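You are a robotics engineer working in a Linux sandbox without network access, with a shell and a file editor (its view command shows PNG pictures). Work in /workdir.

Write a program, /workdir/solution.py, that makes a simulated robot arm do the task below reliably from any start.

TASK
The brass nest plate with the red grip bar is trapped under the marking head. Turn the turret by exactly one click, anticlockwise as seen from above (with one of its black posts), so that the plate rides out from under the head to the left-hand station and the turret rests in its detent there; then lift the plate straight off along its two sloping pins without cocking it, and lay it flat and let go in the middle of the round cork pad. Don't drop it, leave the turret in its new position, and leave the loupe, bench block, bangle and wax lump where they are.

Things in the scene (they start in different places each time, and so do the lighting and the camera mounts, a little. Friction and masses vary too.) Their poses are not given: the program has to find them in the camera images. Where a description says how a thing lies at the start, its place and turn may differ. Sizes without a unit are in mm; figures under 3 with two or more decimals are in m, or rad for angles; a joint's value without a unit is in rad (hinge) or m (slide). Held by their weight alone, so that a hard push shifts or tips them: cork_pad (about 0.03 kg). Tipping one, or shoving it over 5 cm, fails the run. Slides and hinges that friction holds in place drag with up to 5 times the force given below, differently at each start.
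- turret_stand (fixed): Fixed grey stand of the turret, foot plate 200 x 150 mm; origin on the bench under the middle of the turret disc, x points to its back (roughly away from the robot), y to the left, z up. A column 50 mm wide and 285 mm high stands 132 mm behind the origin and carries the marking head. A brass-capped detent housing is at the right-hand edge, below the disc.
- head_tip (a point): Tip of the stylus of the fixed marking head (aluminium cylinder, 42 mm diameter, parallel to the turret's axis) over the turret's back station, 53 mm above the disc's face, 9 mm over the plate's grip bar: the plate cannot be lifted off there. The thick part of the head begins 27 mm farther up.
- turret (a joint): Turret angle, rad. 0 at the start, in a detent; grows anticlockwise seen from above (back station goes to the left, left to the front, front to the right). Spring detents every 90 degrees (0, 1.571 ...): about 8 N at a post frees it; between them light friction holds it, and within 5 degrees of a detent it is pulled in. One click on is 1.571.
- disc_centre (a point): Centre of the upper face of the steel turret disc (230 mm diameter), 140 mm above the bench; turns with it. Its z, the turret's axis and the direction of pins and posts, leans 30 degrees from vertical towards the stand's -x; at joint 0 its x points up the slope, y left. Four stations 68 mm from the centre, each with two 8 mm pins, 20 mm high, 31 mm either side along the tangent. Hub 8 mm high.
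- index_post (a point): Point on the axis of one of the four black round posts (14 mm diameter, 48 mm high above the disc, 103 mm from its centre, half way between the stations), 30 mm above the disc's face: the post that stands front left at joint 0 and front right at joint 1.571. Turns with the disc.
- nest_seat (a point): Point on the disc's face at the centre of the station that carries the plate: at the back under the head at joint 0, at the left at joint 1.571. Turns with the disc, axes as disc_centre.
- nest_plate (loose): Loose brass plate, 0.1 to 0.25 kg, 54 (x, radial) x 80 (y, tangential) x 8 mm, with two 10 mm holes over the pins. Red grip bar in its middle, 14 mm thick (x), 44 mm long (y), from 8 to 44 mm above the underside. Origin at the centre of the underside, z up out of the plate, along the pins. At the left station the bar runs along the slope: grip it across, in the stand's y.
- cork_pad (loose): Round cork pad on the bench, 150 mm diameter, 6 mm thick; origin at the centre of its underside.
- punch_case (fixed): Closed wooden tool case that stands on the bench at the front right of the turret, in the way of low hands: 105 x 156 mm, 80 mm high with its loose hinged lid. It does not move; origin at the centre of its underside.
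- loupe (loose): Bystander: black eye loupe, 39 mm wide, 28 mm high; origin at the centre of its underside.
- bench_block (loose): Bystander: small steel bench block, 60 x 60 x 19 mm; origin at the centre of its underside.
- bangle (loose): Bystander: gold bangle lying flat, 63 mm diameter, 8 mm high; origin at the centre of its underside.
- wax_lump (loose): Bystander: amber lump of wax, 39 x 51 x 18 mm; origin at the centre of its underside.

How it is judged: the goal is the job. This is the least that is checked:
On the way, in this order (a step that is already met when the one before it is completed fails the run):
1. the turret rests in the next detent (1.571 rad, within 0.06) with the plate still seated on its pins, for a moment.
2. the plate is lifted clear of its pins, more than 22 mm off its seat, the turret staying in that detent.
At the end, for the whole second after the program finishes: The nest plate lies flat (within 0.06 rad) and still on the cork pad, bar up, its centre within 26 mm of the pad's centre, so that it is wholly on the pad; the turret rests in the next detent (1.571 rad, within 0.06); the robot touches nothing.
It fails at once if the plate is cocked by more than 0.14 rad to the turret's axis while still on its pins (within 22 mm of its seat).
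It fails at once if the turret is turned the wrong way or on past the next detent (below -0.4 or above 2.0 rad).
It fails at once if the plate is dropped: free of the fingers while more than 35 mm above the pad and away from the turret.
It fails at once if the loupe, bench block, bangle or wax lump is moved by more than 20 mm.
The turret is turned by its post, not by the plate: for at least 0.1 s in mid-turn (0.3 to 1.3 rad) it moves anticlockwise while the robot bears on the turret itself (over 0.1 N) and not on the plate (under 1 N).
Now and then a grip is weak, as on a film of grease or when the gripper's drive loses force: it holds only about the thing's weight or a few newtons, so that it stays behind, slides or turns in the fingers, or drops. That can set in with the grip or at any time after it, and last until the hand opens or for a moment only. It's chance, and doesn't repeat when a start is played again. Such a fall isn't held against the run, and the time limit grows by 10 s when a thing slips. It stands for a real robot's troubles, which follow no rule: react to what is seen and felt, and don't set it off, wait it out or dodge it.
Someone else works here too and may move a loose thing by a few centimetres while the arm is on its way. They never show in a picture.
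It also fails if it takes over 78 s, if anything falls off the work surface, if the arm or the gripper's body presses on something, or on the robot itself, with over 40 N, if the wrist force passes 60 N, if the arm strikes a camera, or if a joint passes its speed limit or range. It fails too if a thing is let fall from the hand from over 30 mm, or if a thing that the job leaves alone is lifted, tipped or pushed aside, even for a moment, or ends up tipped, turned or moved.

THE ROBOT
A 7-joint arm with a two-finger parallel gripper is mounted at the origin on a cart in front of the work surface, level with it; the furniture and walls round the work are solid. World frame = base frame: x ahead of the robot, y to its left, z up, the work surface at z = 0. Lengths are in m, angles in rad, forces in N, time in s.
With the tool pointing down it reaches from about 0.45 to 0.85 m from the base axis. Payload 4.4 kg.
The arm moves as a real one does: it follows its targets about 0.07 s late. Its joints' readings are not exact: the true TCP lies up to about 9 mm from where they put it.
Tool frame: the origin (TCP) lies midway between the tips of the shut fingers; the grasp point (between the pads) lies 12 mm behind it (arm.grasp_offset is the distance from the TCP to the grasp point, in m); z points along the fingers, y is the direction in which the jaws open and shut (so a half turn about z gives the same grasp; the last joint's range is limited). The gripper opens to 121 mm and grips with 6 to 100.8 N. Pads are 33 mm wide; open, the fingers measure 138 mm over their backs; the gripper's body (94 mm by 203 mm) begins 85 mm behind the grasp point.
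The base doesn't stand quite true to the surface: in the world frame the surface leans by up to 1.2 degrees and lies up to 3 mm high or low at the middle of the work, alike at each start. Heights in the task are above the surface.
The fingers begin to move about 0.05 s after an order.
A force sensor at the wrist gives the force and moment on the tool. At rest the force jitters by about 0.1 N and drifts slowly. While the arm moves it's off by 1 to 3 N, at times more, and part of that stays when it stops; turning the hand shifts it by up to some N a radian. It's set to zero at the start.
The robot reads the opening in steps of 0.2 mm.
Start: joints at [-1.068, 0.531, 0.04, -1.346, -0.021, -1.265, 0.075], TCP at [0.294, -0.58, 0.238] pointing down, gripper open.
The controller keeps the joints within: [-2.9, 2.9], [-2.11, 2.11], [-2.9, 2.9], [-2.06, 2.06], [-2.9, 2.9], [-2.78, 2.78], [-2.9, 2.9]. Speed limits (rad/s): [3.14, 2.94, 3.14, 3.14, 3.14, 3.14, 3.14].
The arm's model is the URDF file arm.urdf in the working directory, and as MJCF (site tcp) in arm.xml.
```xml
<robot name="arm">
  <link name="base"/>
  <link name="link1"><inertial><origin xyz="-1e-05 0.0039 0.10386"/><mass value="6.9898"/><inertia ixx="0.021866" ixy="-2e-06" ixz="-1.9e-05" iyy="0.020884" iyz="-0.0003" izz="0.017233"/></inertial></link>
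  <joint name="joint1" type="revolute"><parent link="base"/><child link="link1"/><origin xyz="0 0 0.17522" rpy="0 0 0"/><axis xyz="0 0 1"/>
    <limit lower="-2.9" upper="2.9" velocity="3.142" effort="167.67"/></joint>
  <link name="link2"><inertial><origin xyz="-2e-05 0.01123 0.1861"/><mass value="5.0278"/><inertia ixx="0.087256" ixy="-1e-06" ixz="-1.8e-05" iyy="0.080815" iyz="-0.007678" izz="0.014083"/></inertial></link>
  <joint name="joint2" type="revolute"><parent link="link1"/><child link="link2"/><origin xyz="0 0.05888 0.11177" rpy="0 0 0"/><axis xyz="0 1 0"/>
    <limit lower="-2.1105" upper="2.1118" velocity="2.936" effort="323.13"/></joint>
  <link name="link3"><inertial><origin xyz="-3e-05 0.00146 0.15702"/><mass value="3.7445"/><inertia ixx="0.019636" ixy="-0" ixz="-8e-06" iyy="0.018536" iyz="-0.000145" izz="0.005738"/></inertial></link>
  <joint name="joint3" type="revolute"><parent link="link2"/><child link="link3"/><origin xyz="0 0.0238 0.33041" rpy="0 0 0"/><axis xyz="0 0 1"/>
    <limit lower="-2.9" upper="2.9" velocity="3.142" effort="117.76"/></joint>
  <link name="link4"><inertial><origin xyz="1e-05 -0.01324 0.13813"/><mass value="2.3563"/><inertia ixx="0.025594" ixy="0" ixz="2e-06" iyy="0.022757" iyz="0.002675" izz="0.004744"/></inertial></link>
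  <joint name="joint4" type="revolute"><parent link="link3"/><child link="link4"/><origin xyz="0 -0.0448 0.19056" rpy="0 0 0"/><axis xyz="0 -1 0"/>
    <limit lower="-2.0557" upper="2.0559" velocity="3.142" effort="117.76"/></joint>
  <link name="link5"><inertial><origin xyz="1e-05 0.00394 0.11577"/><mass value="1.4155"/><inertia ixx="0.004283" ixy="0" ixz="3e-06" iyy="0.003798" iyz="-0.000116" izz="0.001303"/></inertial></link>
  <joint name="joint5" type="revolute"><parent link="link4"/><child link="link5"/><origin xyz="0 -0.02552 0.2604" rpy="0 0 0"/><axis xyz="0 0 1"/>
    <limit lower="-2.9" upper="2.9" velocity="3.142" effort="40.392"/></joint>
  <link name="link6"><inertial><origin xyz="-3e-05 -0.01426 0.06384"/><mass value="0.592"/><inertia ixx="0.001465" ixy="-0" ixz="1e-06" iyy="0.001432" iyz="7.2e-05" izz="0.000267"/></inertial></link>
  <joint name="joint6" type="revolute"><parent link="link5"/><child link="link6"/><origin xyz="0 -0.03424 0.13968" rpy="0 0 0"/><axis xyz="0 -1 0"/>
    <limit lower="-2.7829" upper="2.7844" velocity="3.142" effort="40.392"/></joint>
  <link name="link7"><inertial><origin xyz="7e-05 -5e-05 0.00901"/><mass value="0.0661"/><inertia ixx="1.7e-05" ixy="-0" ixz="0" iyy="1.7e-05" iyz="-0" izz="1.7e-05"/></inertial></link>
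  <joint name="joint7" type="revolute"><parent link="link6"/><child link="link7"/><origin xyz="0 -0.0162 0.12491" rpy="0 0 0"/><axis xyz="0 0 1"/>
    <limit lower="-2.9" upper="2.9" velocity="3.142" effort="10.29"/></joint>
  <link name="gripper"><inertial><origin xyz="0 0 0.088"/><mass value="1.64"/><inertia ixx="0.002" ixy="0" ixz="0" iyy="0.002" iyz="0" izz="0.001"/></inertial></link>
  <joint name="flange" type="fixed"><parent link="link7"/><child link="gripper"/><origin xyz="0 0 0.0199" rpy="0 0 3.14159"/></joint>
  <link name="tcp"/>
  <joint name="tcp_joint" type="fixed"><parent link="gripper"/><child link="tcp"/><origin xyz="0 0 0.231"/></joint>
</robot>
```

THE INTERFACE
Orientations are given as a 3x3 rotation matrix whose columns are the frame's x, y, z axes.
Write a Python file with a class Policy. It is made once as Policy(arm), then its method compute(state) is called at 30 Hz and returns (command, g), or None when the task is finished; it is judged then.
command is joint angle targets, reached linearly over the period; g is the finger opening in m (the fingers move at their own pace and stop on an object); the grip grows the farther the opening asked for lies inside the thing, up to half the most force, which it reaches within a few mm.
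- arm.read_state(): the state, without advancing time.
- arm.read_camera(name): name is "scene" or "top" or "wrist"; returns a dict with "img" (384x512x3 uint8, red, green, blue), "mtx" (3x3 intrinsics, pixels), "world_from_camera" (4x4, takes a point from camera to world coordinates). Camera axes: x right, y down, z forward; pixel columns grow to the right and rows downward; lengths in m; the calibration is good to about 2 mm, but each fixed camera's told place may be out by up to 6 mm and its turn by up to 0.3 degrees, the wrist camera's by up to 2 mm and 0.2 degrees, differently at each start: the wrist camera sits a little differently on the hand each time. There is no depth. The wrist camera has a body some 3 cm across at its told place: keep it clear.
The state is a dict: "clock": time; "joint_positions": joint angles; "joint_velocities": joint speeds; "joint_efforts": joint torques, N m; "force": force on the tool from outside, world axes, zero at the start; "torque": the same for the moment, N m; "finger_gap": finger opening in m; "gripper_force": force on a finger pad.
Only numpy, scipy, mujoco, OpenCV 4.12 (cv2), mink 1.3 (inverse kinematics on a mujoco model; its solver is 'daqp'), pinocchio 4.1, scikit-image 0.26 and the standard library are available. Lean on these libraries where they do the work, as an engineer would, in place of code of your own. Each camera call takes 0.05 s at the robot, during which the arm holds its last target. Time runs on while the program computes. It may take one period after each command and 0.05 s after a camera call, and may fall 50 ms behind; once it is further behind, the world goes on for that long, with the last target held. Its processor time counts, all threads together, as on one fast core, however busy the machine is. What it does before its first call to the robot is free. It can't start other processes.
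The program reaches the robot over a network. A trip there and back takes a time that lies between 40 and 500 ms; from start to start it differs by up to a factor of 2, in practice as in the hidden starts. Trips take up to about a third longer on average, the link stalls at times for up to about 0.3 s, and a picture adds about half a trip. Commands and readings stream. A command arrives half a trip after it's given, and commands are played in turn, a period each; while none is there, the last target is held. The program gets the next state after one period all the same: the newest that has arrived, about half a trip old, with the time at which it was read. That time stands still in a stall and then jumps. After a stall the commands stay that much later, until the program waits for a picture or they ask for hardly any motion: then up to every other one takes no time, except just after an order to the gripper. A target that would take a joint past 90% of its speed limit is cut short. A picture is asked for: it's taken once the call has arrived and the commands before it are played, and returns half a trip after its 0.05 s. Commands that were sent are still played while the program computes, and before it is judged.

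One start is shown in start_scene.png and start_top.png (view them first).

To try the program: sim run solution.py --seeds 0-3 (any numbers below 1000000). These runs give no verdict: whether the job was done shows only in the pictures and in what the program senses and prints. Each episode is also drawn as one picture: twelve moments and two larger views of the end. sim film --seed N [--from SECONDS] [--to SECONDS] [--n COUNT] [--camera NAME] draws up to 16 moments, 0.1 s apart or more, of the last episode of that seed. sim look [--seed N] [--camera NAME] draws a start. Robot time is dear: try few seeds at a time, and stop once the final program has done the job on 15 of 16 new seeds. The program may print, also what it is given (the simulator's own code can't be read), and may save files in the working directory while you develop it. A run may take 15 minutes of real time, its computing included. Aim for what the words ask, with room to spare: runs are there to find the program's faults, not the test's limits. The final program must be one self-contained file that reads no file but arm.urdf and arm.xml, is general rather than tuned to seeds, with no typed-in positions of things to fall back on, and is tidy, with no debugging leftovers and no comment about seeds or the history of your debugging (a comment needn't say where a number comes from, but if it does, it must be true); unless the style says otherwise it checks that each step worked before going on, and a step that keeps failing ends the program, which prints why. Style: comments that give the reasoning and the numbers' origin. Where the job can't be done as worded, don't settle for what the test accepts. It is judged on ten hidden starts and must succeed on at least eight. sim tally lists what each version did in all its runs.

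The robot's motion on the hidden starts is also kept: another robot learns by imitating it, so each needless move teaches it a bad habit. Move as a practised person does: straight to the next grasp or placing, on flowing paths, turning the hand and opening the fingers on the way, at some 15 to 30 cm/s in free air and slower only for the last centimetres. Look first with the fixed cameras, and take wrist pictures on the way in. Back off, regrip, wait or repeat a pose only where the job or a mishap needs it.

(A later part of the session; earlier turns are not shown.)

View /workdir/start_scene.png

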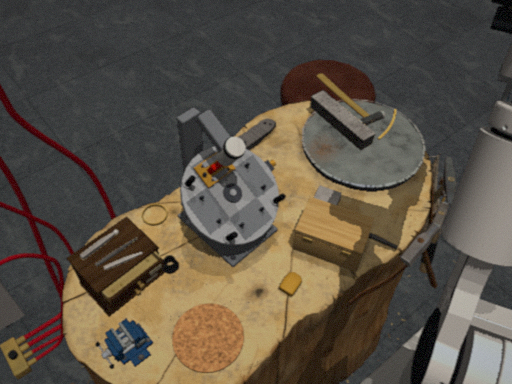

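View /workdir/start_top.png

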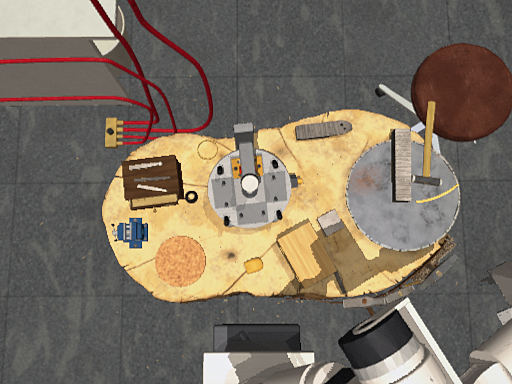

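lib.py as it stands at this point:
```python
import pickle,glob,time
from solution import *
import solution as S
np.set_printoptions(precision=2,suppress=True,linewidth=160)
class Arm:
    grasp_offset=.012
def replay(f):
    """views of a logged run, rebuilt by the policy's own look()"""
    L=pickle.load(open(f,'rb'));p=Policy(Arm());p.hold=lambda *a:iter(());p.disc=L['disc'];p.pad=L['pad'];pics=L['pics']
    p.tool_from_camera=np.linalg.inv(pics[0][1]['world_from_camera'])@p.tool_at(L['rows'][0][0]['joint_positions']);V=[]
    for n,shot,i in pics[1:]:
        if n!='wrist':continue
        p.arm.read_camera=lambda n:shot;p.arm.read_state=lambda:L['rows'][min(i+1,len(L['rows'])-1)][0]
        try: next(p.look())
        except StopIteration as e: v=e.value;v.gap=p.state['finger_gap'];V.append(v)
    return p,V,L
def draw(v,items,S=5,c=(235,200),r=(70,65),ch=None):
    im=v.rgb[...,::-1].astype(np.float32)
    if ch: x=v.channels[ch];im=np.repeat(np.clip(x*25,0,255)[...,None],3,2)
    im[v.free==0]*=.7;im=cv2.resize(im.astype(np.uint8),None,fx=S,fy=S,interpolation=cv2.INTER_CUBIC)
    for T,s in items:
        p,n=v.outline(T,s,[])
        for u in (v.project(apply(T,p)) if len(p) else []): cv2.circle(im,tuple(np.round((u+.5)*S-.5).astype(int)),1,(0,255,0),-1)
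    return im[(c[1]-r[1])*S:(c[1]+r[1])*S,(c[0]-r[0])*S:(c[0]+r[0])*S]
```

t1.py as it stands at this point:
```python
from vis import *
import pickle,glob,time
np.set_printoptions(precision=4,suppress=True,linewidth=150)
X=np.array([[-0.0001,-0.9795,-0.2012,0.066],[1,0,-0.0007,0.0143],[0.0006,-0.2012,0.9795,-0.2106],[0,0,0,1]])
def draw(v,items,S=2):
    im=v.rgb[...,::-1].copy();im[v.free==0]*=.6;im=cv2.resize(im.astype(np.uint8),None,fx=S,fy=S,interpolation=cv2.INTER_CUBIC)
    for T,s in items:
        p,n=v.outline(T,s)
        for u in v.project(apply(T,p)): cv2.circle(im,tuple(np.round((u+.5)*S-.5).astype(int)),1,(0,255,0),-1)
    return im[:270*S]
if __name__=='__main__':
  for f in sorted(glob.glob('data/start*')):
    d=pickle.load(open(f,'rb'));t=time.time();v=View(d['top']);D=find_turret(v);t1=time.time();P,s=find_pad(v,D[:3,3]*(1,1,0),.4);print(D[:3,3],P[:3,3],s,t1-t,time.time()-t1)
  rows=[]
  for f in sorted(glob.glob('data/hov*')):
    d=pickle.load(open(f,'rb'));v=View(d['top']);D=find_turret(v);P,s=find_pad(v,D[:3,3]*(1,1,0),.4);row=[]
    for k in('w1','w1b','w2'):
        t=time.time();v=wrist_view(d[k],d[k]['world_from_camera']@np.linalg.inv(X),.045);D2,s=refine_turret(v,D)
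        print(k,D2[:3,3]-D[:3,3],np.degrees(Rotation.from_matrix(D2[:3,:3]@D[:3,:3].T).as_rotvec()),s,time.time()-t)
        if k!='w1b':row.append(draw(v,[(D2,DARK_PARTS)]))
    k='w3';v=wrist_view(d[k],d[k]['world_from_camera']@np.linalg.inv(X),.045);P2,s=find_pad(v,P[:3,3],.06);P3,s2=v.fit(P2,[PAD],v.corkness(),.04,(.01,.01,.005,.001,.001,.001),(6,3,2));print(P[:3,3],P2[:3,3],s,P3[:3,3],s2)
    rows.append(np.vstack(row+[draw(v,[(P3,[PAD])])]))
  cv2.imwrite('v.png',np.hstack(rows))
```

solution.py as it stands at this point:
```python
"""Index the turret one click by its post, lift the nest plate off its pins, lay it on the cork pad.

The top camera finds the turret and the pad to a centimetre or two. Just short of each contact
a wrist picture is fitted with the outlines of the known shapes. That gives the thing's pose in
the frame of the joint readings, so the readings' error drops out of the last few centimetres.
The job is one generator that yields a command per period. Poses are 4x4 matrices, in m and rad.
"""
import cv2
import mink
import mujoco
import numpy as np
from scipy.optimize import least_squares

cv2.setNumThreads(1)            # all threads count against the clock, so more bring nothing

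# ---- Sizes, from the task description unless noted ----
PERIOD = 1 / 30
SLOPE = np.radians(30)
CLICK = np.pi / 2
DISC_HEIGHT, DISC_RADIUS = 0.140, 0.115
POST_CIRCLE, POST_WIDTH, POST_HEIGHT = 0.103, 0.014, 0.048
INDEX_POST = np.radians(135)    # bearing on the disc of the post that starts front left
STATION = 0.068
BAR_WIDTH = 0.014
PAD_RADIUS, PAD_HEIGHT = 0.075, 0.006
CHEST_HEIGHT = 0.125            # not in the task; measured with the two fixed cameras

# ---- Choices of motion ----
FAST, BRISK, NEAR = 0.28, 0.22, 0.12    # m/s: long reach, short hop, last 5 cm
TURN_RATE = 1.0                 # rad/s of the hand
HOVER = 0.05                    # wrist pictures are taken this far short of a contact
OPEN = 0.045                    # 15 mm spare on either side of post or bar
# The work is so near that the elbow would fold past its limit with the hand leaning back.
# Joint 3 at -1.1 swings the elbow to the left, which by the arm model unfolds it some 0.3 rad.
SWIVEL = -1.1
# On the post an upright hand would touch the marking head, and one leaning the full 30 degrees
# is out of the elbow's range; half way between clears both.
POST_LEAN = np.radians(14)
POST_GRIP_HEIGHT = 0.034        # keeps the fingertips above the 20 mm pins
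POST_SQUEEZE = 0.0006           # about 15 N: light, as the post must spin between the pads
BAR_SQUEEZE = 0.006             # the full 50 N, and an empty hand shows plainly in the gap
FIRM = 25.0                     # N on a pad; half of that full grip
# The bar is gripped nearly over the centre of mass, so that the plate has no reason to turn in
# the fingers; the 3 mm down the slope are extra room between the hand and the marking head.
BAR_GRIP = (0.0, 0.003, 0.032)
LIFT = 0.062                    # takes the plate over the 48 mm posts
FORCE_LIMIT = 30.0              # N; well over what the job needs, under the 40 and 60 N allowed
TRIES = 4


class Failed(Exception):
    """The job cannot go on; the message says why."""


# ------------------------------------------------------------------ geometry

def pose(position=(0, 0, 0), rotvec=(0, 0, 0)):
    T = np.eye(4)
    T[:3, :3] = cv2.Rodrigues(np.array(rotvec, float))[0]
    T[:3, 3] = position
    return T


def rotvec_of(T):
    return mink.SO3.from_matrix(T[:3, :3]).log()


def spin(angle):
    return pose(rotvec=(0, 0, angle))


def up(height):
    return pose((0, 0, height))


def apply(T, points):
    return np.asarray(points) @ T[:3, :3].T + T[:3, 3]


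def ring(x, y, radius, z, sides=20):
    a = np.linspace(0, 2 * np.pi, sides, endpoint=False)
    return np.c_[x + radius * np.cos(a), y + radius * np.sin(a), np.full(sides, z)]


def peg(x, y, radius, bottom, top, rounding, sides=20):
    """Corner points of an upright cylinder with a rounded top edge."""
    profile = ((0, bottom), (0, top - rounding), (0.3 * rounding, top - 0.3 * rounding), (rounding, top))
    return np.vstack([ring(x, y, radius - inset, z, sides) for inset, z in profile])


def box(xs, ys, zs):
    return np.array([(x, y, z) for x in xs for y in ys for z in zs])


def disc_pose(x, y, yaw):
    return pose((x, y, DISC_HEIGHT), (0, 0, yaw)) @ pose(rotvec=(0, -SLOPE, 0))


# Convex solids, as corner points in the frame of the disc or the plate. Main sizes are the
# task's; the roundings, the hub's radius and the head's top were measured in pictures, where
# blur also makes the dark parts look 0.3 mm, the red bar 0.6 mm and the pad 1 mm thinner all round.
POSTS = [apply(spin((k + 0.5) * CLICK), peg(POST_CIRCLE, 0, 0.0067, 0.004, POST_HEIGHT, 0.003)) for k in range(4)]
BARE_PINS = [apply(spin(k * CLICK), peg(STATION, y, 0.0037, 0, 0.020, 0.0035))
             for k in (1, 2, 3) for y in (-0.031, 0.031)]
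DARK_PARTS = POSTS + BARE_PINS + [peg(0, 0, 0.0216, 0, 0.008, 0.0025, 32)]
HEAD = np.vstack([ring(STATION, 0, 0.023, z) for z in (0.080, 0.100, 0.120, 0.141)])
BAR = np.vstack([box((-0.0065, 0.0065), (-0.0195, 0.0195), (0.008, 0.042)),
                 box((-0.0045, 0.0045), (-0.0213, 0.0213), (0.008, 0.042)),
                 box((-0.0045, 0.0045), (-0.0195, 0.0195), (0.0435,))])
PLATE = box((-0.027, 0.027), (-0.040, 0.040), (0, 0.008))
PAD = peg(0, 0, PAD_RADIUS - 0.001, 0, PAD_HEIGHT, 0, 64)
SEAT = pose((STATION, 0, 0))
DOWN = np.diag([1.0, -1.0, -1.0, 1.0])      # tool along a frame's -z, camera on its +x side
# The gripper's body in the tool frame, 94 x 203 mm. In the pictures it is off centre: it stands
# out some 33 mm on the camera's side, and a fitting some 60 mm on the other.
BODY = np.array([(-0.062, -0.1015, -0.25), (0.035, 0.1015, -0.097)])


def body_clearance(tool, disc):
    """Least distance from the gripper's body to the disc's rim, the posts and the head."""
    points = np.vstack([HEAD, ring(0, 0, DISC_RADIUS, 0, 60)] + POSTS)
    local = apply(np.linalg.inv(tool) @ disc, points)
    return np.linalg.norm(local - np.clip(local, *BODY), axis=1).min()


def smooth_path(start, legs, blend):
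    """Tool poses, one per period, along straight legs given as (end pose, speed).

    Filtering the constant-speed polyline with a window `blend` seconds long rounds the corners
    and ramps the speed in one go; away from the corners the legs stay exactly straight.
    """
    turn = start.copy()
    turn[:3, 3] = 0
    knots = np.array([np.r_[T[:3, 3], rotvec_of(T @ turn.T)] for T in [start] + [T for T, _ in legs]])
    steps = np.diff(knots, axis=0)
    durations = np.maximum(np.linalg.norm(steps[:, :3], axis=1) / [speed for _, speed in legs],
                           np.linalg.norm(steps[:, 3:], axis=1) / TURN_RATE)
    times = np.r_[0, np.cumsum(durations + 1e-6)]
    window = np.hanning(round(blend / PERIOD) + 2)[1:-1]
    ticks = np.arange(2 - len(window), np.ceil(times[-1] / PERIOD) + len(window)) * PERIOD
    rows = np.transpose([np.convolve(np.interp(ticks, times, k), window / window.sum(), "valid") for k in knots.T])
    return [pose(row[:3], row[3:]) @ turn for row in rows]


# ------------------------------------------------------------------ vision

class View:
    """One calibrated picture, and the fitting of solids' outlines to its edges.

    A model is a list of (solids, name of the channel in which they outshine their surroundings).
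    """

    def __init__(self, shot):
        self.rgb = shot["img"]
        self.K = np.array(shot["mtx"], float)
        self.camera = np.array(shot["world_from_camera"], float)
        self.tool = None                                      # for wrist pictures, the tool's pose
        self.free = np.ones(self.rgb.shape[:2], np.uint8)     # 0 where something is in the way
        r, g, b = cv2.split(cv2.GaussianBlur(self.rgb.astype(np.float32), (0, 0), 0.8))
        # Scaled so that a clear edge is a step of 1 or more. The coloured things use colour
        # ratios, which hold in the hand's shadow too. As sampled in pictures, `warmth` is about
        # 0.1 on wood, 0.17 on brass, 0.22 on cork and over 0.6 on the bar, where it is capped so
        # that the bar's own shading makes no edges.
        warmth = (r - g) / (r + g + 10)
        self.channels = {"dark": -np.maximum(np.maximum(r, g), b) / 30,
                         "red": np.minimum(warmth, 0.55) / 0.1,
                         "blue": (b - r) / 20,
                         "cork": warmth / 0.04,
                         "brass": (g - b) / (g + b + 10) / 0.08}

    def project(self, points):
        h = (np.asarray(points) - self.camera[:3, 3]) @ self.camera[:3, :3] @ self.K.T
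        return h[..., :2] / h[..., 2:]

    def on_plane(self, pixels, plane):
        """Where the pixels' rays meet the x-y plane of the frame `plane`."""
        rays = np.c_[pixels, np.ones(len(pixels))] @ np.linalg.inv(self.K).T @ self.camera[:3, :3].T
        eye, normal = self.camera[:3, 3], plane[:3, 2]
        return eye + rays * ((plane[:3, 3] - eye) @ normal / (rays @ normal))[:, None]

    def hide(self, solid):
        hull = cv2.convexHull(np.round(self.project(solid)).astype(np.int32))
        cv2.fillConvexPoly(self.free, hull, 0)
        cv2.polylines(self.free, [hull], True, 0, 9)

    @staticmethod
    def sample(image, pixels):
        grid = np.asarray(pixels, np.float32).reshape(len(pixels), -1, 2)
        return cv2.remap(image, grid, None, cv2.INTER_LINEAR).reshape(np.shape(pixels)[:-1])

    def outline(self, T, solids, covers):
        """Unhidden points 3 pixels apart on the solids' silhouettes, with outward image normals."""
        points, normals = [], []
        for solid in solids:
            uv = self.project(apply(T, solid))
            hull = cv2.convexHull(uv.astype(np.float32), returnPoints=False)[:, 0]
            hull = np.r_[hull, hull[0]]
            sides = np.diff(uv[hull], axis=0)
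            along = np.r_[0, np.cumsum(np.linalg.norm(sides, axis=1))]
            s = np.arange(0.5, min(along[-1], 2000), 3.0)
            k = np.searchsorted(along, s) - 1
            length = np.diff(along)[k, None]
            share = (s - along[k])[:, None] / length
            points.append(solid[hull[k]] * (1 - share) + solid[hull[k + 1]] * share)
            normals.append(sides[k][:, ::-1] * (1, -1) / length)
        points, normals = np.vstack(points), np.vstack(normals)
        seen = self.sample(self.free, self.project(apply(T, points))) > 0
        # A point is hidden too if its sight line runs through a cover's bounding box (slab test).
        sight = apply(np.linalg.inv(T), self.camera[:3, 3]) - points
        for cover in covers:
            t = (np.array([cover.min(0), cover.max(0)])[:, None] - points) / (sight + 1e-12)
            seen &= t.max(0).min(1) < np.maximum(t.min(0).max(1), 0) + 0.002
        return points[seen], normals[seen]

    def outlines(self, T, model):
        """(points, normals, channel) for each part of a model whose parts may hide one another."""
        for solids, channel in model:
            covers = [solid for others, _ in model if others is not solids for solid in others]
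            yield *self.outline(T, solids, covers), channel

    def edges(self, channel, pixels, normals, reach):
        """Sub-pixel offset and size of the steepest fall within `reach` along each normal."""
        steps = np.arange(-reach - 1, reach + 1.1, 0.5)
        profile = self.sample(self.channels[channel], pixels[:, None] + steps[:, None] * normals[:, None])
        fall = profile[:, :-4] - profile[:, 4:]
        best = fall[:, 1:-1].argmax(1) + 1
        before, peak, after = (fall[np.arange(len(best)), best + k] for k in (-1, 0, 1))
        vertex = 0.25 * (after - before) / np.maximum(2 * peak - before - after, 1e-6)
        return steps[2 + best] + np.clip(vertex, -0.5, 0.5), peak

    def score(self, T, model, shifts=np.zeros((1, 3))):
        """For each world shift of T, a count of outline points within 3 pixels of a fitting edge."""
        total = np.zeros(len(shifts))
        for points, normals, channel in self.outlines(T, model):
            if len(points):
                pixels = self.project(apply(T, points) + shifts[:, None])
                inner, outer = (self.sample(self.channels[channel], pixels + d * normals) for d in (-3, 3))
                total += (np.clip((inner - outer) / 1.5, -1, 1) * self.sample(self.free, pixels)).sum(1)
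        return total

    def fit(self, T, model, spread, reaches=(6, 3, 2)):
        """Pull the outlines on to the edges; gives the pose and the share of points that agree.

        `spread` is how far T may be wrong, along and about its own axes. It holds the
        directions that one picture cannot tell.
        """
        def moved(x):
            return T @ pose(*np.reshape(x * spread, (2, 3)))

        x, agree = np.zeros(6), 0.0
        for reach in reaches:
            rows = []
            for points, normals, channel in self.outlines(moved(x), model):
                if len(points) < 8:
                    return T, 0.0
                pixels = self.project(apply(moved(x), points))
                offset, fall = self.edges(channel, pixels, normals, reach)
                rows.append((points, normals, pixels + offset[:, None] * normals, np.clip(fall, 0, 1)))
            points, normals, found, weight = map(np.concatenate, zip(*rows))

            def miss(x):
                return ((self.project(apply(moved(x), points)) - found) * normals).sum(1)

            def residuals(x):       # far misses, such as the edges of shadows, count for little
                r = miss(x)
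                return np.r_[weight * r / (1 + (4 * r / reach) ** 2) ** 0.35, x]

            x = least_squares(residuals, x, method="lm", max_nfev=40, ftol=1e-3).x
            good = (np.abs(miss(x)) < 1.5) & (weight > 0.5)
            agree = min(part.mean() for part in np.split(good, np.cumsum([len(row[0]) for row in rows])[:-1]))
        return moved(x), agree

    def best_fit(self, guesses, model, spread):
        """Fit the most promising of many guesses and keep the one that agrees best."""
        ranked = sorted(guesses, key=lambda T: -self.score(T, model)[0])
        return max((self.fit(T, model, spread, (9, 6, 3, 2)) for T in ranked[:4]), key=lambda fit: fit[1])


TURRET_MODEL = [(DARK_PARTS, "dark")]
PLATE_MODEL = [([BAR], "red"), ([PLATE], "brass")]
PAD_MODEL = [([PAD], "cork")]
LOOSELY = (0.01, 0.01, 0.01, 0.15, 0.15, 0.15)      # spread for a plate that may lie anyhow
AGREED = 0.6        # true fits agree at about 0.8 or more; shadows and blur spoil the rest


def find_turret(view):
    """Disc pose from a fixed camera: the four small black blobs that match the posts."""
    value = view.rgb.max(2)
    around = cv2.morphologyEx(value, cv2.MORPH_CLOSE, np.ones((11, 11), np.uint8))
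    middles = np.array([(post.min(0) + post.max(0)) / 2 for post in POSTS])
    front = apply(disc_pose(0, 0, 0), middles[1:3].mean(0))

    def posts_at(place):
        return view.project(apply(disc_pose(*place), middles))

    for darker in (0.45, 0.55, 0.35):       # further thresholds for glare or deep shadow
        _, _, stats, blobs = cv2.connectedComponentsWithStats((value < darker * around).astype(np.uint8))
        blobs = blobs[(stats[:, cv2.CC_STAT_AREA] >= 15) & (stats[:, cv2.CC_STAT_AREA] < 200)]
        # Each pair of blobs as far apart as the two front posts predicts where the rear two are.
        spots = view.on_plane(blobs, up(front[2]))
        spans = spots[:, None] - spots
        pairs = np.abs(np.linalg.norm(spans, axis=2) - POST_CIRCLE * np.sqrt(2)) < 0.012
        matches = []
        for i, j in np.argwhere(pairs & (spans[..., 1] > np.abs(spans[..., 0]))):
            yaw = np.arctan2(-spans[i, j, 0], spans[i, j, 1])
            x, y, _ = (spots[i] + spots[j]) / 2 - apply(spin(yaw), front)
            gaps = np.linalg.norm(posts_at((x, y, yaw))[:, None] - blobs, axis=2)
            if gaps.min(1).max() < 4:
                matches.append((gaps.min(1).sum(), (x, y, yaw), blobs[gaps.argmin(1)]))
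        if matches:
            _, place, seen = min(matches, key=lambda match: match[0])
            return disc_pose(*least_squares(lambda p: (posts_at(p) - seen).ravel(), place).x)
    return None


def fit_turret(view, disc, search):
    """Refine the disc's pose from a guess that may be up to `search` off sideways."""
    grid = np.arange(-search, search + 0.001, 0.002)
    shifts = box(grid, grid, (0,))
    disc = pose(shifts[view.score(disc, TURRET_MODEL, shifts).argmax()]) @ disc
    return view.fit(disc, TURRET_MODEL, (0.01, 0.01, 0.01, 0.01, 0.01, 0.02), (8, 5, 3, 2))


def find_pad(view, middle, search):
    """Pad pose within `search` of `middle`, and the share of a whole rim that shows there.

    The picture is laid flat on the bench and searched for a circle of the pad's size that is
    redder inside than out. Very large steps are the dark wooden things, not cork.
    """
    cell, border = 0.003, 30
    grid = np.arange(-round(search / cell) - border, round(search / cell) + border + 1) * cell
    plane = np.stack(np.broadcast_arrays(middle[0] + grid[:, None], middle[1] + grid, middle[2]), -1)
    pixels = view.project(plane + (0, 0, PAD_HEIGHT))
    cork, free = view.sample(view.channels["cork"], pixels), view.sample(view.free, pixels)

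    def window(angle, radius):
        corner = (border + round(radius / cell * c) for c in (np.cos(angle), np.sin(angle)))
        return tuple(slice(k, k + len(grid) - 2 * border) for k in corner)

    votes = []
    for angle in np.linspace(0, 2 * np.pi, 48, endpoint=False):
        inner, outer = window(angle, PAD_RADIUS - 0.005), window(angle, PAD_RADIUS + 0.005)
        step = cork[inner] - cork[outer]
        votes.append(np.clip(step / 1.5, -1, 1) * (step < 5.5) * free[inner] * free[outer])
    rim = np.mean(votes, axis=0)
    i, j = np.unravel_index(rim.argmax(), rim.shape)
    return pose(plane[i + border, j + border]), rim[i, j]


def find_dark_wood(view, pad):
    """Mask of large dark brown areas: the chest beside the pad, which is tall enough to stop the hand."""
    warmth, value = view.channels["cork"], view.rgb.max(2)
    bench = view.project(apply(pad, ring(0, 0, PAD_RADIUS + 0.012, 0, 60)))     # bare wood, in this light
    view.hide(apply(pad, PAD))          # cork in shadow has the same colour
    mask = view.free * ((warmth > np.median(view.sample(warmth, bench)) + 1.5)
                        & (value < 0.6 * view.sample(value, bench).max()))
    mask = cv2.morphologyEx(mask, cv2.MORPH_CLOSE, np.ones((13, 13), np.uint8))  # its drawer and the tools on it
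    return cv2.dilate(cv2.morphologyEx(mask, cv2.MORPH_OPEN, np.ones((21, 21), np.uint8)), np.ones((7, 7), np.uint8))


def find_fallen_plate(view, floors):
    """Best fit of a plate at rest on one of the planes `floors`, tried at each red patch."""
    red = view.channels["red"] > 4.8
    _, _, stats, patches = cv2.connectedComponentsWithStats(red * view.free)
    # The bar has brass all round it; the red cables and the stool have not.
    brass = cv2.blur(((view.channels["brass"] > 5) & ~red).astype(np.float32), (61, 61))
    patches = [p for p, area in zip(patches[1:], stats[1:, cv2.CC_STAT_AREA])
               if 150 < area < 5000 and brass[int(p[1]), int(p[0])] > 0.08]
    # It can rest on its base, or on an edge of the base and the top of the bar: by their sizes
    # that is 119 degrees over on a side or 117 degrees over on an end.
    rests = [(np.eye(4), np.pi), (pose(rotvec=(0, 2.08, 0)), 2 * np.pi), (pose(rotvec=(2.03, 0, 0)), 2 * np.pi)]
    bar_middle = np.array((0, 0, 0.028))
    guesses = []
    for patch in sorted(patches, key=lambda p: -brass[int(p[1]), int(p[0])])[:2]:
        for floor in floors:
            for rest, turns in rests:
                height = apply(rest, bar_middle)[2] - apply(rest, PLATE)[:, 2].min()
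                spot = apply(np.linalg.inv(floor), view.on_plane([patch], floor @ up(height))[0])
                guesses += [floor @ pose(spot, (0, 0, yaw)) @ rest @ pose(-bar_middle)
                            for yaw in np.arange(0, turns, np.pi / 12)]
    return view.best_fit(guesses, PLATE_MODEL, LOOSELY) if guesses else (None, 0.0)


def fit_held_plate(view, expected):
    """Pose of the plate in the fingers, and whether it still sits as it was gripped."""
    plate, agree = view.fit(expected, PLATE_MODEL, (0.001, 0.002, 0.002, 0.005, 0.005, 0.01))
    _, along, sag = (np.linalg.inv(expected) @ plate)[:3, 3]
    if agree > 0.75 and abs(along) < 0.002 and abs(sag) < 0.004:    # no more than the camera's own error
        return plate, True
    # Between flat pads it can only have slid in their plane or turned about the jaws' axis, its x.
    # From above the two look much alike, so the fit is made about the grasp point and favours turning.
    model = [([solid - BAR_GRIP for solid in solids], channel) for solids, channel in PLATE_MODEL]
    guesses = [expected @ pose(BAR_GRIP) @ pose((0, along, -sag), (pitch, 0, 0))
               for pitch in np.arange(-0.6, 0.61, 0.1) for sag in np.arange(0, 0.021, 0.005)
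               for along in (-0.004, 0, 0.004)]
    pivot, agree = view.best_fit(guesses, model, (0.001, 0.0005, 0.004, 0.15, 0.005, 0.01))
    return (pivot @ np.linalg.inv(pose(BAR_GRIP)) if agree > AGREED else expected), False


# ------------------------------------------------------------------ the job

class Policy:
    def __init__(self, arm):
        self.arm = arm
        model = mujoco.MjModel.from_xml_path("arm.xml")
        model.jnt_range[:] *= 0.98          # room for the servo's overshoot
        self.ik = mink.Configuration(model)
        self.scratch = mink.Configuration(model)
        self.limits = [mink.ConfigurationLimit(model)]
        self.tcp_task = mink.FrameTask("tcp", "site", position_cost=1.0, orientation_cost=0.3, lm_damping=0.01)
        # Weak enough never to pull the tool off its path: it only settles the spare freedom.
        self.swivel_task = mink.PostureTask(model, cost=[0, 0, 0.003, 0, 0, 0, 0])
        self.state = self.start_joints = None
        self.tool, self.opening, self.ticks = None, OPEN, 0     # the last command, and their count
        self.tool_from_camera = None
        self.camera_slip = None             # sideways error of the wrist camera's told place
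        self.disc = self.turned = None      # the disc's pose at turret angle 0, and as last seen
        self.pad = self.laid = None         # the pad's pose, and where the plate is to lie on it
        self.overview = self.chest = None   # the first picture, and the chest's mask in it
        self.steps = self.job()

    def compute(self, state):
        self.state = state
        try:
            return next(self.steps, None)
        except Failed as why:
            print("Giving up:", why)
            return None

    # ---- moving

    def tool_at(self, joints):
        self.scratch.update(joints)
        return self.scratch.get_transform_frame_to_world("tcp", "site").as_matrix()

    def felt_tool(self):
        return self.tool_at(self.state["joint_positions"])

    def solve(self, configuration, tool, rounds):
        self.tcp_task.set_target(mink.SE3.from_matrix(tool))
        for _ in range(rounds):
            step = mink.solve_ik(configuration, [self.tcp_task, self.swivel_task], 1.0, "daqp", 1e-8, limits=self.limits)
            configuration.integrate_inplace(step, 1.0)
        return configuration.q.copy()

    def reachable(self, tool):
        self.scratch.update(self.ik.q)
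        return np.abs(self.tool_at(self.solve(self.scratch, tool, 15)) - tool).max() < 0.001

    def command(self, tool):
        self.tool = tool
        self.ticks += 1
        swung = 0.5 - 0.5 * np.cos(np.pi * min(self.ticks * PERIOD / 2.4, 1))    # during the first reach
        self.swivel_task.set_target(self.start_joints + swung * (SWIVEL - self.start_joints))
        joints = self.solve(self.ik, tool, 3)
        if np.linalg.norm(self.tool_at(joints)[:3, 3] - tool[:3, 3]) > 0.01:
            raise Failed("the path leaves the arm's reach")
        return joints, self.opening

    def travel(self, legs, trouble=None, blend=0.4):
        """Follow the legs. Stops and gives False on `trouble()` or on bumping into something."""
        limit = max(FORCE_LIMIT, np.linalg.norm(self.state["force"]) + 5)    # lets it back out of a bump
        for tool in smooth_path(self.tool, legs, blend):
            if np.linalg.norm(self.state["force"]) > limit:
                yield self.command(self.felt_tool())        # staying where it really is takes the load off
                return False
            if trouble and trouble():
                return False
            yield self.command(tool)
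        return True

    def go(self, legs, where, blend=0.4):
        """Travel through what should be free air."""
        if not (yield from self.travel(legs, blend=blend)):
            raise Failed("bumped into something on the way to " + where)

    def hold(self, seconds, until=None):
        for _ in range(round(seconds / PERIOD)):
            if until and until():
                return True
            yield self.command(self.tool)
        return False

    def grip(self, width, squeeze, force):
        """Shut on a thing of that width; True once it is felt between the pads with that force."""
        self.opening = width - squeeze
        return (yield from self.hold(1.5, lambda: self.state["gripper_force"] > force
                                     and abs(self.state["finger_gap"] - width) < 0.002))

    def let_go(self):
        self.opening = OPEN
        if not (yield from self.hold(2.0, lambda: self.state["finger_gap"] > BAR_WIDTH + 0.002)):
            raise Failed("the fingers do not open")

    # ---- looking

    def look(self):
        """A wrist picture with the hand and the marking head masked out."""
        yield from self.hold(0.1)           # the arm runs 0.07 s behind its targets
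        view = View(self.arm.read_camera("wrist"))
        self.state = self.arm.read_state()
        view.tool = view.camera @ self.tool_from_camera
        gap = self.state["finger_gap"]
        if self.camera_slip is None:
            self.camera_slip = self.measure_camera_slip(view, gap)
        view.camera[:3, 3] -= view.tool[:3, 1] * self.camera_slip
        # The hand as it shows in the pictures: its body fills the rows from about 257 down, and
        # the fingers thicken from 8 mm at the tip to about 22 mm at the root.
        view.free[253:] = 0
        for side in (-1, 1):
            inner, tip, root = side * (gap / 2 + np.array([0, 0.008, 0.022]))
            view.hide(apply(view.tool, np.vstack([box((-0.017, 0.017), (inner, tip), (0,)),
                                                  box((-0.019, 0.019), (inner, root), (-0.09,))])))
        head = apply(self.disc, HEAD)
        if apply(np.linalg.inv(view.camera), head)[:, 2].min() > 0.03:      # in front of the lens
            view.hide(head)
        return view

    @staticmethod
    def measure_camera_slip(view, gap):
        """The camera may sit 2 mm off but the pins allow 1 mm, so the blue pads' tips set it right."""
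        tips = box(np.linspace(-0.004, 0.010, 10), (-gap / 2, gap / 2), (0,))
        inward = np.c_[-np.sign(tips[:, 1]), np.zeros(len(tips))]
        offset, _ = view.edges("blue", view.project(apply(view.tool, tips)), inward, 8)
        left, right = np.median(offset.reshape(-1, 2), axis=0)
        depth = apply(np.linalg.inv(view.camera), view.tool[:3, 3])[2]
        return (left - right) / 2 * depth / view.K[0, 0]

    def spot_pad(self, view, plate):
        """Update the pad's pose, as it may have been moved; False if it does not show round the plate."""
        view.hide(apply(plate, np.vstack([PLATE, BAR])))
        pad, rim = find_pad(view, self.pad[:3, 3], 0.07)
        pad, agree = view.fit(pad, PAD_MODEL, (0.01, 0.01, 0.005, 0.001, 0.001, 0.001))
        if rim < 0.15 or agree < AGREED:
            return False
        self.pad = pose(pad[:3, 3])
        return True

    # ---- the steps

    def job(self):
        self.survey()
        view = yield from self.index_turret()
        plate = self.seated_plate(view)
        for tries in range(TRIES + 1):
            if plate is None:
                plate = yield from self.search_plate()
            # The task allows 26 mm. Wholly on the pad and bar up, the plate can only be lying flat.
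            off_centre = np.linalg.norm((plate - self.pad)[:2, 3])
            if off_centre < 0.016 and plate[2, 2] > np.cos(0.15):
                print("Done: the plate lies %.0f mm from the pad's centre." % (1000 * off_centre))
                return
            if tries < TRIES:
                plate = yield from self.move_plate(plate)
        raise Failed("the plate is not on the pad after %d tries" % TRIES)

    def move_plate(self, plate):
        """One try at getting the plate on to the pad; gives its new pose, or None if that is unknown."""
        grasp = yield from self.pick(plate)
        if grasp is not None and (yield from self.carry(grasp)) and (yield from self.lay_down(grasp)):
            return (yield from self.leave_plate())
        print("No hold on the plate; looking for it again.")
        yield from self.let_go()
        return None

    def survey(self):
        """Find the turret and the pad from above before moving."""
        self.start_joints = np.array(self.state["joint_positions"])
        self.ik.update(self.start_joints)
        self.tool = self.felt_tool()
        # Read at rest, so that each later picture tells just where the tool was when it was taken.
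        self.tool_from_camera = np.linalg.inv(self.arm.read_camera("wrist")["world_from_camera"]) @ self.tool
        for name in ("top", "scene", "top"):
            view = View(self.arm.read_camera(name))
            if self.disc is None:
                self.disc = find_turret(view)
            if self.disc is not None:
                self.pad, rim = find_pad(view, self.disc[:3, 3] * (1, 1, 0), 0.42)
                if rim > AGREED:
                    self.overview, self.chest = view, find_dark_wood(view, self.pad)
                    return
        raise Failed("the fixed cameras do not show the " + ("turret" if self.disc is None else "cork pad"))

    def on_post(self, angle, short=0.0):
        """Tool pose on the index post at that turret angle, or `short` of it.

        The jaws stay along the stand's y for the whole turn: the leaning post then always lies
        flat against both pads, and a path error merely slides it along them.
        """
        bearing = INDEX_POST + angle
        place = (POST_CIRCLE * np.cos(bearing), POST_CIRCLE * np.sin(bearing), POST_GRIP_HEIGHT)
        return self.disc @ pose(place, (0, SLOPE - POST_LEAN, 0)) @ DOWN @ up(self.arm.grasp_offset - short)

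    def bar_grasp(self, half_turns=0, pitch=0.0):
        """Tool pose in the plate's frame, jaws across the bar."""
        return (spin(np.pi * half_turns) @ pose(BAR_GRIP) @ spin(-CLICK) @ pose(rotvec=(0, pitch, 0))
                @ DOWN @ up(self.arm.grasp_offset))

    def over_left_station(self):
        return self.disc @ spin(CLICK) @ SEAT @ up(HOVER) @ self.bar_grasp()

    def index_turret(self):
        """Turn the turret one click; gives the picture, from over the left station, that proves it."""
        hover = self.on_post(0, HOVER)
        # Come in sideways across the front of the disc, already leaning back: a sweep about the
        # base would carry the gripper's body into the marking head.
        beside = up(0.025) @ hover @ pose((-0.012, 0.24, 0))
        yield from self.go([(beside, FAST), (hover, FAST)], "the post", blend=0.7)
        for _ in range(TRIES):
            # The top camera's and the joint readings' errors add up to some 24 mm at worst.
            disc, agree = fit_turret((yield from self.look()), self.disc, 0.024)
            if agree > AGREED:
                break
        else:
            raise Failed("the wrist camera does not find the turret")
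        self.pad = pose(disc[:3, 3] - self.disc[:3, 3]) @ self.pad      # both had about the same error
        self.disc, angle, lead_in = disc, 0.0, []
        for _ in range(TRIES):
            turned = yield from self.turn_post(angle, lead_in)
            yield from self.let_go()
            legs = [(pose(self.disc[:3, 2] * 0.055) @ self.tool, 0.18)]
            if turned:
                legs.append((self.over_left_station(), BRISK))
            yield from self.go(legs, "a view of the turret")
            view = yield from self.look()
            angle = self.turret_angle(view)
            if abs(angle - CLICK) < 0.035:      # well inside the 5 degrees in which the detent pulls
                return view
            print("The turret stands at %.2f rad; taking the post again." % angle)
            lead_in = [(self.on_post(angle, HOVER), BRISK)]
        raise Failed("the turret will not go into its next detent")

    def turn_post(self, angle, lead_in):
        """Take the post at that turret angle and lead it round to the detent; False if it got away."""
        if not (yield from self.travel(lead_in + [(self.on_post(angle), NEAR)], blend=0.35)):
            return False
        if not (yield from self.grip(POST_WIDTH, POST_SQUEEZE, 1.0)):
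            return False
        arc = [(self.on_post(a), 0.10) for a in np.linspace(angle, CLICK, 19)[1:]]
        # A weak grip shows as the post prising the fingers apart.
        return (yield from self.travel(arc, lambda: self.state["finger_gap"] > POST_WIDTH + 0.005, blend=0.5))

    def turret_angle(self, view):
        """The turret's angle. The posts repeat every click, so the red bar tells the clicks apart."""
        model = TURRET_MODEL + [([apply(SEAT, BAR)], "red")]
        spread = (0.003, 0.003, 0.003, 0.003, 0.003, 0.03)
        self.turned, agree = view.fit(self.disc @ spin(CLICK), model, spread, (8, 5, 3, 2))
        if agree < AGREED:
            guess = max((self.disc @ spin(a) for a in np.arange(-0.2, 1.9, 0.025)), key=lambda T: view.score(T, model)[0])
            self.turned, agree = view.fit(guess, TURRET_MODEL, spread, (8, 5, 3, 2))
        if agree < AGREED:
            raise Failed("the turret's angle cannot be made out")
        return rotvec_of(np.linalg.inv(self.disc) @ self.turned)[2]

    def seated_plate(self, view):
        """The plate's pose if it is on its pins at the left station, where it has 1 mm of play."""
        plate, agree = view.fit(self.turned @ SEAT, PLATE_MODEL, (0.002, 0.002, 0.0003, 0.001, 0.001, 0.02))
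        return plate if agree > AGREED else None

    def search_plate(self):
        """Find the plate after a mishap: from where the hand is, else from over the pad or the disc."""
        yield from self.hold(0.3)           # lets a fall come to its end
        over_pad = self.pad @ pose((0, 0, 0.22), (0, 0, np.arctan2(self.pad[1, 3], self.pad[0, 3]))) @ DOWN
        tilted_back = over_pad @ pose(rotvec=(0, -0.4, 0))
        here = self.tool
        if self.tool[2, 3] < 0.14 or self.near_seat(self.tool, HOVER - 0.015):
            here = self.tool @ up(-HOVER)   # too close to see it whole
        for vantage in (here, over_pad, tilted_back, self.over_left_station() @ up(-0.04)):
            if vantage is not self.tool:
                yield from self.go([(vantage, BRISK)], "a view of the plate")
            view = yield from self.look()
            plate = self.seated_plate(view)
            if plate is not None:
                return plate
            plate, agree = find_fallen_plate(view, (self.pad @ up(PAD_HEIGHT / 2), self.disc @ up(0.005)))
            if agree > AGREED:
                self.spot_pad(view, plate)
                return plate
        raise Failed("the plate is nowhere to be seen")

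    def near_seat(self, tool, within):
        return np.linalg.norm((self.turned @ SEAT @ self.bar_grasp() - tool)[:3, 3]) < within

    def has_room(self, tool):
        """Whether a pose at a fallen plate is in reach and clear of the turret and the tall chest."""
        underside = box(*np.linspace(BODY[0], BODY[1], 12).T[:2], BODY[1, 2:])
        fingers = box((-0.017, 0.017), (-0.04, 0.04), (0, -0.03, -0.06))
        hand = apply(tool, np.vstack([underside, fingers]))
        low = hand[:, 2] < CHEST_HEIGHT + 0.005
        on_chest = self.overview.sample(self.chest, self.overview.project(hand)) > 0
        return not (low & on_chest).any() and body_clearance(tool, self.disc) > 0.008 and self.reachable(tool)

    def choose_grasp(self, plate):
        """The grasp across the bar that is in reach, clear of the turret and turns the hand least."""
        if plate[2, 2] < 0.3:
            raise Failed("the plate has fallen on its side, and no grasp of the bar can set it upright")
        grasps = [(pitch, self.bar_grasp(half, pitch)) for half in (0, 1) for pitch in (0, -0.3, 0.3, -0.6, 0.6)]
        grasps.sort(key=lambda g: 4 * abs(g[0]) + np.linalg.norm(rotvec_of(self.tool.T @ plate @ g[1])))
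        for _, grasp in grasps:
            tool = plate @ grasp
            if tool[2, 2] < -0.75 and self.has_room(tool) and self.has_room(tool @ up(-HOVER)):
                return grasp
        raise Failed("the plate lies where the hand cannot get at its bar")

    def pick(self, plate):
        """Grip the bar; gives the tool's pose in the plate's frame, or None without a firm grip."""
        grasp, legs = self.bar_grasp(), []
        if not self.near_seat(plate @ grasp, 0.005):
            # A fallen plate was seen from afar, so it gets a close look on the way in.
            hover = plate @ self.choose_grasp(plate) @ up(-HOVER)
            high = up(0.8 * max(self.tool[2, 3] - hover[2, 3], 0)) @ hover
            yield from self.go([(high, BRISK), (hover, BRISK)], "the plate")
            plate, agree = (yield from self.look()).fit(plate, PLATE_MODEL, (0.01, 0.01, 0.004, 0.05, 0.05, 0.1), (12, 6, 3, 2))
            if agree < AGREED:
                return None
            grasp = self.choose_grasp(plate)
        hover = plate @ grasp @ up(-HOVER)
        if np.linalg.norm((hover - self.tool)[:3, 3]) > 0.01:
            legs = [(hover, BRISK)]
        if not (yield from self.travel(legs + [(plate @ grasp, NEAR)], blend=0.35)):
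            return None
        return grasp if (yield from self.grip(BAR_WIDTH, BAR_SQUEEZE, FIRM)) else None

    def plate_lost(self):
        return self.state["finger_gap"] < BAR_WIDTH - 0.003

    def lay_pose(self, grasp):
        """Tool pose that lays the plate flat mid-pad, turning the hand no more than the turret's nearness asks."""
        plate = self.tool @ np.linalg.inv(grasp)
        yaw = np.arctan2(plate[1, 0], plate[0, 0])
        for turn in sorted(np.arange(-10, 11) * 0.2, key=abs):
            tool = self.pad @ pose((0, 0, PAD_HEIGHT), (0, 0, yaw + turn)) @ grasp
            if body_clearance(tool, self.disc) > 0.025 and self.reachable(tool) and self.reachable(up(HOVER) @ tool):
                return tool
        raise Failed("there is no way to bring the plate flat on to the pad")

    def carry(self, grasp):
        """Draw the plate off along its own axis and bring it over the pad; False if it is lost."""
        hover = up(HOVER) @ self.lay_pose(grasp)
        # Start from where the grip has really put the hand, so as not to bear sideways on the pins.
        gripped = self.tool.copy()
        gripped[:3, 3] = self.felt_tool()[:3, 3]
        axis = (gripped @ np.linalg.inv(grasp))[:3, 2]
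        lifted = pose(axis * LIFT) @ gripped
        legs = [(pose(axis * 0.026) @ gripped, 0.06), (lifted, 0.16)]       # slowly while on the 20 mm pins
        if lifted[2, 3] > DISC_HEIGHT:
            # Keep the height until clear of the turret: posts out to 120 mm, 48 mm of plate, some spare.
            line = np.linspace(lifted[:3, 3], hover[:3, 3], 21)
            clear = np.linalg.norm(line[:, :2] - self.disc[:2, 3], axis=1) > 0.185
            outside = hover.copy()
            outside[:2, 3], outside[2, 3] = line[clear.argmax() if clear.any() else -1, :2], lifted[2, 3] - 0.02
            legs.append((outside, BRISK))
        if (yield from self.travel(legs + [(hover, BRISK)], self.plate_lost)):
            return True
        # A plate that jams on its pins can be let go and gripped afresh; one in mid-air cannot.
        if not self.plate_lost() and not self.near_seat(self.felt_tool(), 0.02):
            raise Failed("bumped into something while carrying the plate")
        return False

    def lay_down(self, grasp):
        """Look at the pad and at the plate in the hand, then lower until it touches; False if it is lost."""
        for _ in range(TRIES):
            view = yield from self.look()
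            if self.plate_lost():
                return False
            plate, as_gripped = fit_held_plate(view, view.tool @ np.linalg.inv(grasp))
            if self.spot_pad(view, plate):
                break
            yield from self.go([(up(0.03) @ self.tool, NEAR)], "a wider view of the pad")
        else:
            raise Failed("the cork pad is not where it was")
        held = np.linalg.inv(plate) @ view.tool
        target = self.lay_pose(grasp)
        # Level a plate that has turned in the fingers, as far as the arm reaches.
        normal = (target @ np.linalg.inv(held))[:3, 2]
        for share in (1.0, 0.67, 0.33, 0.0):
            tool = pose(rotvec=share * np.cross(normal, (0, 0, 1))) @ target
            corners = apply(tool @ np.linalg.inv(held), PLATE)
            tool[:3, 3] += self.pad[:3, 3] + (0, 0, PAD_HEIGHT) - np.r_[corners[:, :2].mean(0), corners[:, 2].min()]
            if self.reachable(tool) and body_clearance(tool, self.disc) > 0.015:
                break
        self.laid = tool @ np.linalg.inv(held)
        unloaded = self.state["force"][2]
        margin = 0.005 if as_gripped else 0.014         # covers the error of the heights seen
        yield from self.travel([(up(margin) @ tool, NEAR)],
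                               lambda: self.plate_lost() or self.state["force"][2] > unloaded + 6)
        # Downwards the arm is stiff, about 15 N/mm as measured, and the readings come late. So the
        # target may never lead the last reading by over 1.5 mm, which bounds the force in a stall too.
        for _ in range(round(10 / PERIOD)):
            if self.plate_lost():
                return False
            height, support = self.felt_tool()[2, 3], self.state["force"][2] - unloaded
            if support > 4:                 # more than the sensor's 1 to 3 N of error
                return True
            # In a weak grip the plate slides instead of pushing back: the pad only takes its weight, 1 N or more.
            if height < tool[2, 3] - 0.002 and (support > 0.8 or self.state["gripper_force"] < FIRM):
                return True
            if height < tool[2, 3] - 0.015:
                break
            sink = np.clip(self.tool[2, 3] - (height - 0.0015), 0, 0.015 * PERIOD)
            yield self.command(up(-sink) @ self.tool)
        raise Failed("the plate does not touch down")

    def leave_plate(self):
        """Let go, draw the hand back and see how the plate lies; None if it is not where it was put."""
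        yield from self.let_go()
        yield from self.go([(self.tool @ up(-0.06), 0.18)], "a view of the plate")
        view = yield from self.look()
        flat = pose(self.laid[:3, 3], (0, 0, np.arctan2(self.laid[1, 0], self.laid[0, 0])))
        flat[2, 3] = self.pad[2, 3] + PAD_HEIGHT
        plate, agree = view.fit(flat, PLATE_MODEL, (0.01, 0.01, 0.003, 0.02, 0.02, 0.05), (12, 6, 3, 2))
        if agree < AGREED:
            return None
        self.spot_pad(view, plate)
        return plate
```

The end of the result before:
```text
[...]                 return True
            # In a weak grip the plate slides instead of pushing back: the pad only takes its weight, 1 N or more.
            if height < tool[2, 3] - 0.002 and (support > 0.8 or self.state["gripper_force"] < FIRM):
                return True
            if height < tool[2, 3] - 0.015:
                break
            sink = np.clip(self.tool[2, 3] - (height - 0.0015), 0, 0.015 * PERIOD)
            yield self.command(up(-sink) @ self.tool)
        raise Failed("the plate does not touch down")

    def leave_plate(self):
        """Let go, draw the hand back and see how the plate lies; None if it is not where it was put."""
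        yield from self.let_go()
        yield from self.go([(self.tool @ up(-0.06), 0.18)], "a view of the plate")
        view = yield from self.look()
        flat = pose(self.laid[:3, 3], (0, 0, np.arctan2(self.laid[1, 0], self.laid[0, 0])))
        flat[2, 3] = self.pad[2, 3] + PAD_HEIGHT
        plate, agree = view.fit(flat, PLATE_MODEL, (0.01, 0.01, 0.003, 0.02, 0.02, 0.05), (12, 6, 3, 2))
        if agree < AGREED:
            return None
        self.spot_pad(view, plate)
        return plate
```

```bash
cd /workdir; python3 - <<'E'
s=open('solution.py').read()
def rep(a,b):
    global s
    assert s.count(a)==1,a
    s=s.replace(a,b)
rep('''            plate, agree = find_fallen_plate(view, (self.pad @ up(PAD_HEIGHT / 2), self.disc @ up(0.005)))
            if agree > AGREED:
''','''            plate, agree = find_fallen_plate(view, floors)
            if agree > SURE:
''')
rep('''        here = self.tool
''','''        # It may lie on bench or pad, on the disc, or nearly level with one end caught on a pin.
        floors = (self.pad @ up(PAD_HEIGHT / 2), self.disc @ up(0.005), up(self.disc[2, 3] + 0.005))
        here = self.tool
''')
rep("spoil the rest\n","spoil the rest\nSURE = 0.75         # asked where a wrong pose could half fit\n")
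rep("if agree > 0.75 and abs(along)","if agree > SURE and abs(along)")
rep('''            plate, agree = (yield from self.look()).fit(plate, PLATE_MODEL, (0.01, 0.01, 0.004, 0.05, 0.05, 0.1), (12, 6, 3, 2))
''','''            view = yield from self.look()
            plate, agree = view.fit(plate, PLATE_MODEL, (0.01, 0.01, 0.004, 0.05, 0.05, 0.1), (12, 6, 3, 2))
''')
rep('''            guess = max((self.disc @ spin(a) for a in np.arange(-0.2, 1.9, 0.025)), key=lambda T: view.score(T, model)[0])
''','''            guesses = [self.disc @ spin(a) for a in np.arange(-0.2, 1.9, 0.025)]
            guess = max(guesses, key=lambda T: view.score(T, model)[0])
''')
rep('''            step = mink.solve_ik(configuration, [self.tcp_task, self.swivel_task], 1.0, "daqp", 1e-8, limits=self.limits)
''','''            step = mink.solve_ik(configuration, [self.tcp_task, self.swivel_task], 1.0, "daqp",
                                 damping=1e-8, limits=self.limits)
''')
open('solution.py','w').write(s)
E
python3 - <<'E'
from lib import *
for f in sorted(glob.glob('data/start*')):
    d=pickle.load(open(f,'rb'));A=find_turret(View(d['top']));v=View(d['scene']);B=find_turret(v);print(None if B is None else (B-A)[:3,3]*1e3,find_pad(v,A[:3,3]*(1,1,0),.42)[1])
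for f in sorted(glob.glob('logs/1799215[2-5]*'))[:8]:
    p,V,L=replay(f);o=[]
    for w in V[2:4]:
        T,a=find_fallen_plate(w,(p.pad@up(.003),p.disc@up(.005),up(p.disc[2,3]+.005)));o.append((round(float(a),2),None if T is None else T[:3,3].round(2).tolist()))
    print(o)
E
sim run solution.py --seeds 100-107
```

```text
None 1.0
[-8.31  5.18  0.  ] 1.0
[1.33 6.89 0.  ] 1.0
[-8.47 -0.4   0.  ] 0.99189496
[ 5.13 -0.64  0.  ] 1.0
[6.57 0.9  0.  ] 0.9883521
[6.59 1.96 0.  ] 0.9721076
[-8.63  3.1   0.  ] 0.98189586
[(0.0, None), (0.9, [0.48, 0.22, 0.03])]
[(1.0, [0.58, 0.13, 0.15]), (1.0, [0.58, 0.13, 0.15])]
[(0.0, None), (1.0, [0.55, 0.2, 0.01])]
[(0.95, [0.61, 0.06, 0.15]), (1.0, [0.61, 0.06, 0.15])]
[(0.0, None), (0.9, [0.48, 0.22, 0.03])]
[(0.0, None), (1.0, [0.55, 0.2, 0.01])]
[(1.0, [0.58, 0.06, 0.15]), (1.0, [0.58, 0.06, 0.15])]
[(0.98, [0.6, 0.05, 0.15]), (1.0, [0.6, 0.05, 0.15])]
seed 100: ran (16.21 s)
  peaks (forces smoothed over 0.04 s; joint_speed as a share of its limit): {'wrist_N': 16.6, 'joint_speed': 0.45}
  printed:
    Done: the plate lies 1 mm from the pad's centre.
seed 101: ran (17.11 s)
  peaks (forces smoothed over 0.04 s; joint_speed as a share of its limit): {'wrist_N': 13.96, 'joint_speed': 0.42}
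  printed:
    Done: the plate lies 1 mm from the pad's centre.
seed 102: ran (20.12 s)
  peaks (forces smoothed over 0.04 s; joint_speed as a share of its limit): {'wrist_N': 12.43, 'joint_speed': 0.43}; upsets: ['cork_pad was moved 26 mm at 3.4 s']
  printed:
    No hold on the plate; looking for it again.
    Done: the plate lies 1 mm from the pad's centre.
seed 103: ran (20.52 s)
  peaks (forces smoothed over 0.04 s; joint_speed as a share of its limit): {'wrist_N': 18.28, 'joint_speed': 0.43}; upsets: ['cork_pad was moved 18 mm at 3.5 s']
  printed:
    No hold on the plate; looking for it again.
    Done: the plate lies 1 mm from the pad's centre.
seed 104: ran (16.68 s)
  peaks (forces smoothed over 0.04 s; joint_speed as a share of its limit): {'wrist_N': 19.53, 'joint_speed': 0.41}
  printed:
    Done: the plate lies 1 mm from the pad's centre.
seed 105: ran (16.76 s)
  peaks (forces smoothed over 0.04 s; joint_speed as a share of its limit): {'wrist_N': 14.77, 'joint_speed': 0.43}; upsets: ['cork_pad was moved 29 mm at 3.7 s']
  printed:
    Done: the plate lies 1 mm from the pad's centre.
seed 106: ran (17.61 s)
  peaks (forces smoothed over 0.04 s; joint_speed as a share of its limit): {'wrist_N': 17.92, 'joint_speed': 0.42}
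  printed:
    Done: the plate lies 1 mm from the pad's centre.
seed 107: ran (16.45 s)
  peaks (forces smoothed over 0.04 s; joint_speed as a share of its limit): {'wrist_N': 17.24, 'joint_speed': 0.42}
  printed:
    Done: the plate lies 1 mm from the pad's centre.
seed 100 drawn, picture: /workdir/pics/film_47_100.png
seed 101 drawn, picture: /workdir/pics/film_47_101.png
seed 102 drawn, picture: /workdir/pics/film_47_102.png
seed 103 drawn, picture: /workdir/pics/film_47_103.png
seed 104 drawn, picture: /workdir/pics/film_47_104.png
seed 105 drawn, picture: /workdir/pics/film_47_105.png
seed 106 drawn, picture: /workdir/pics/film_47_106.png
seed 107 drawn, picture: /workdir/pics/film_47_107.png
8 run
```

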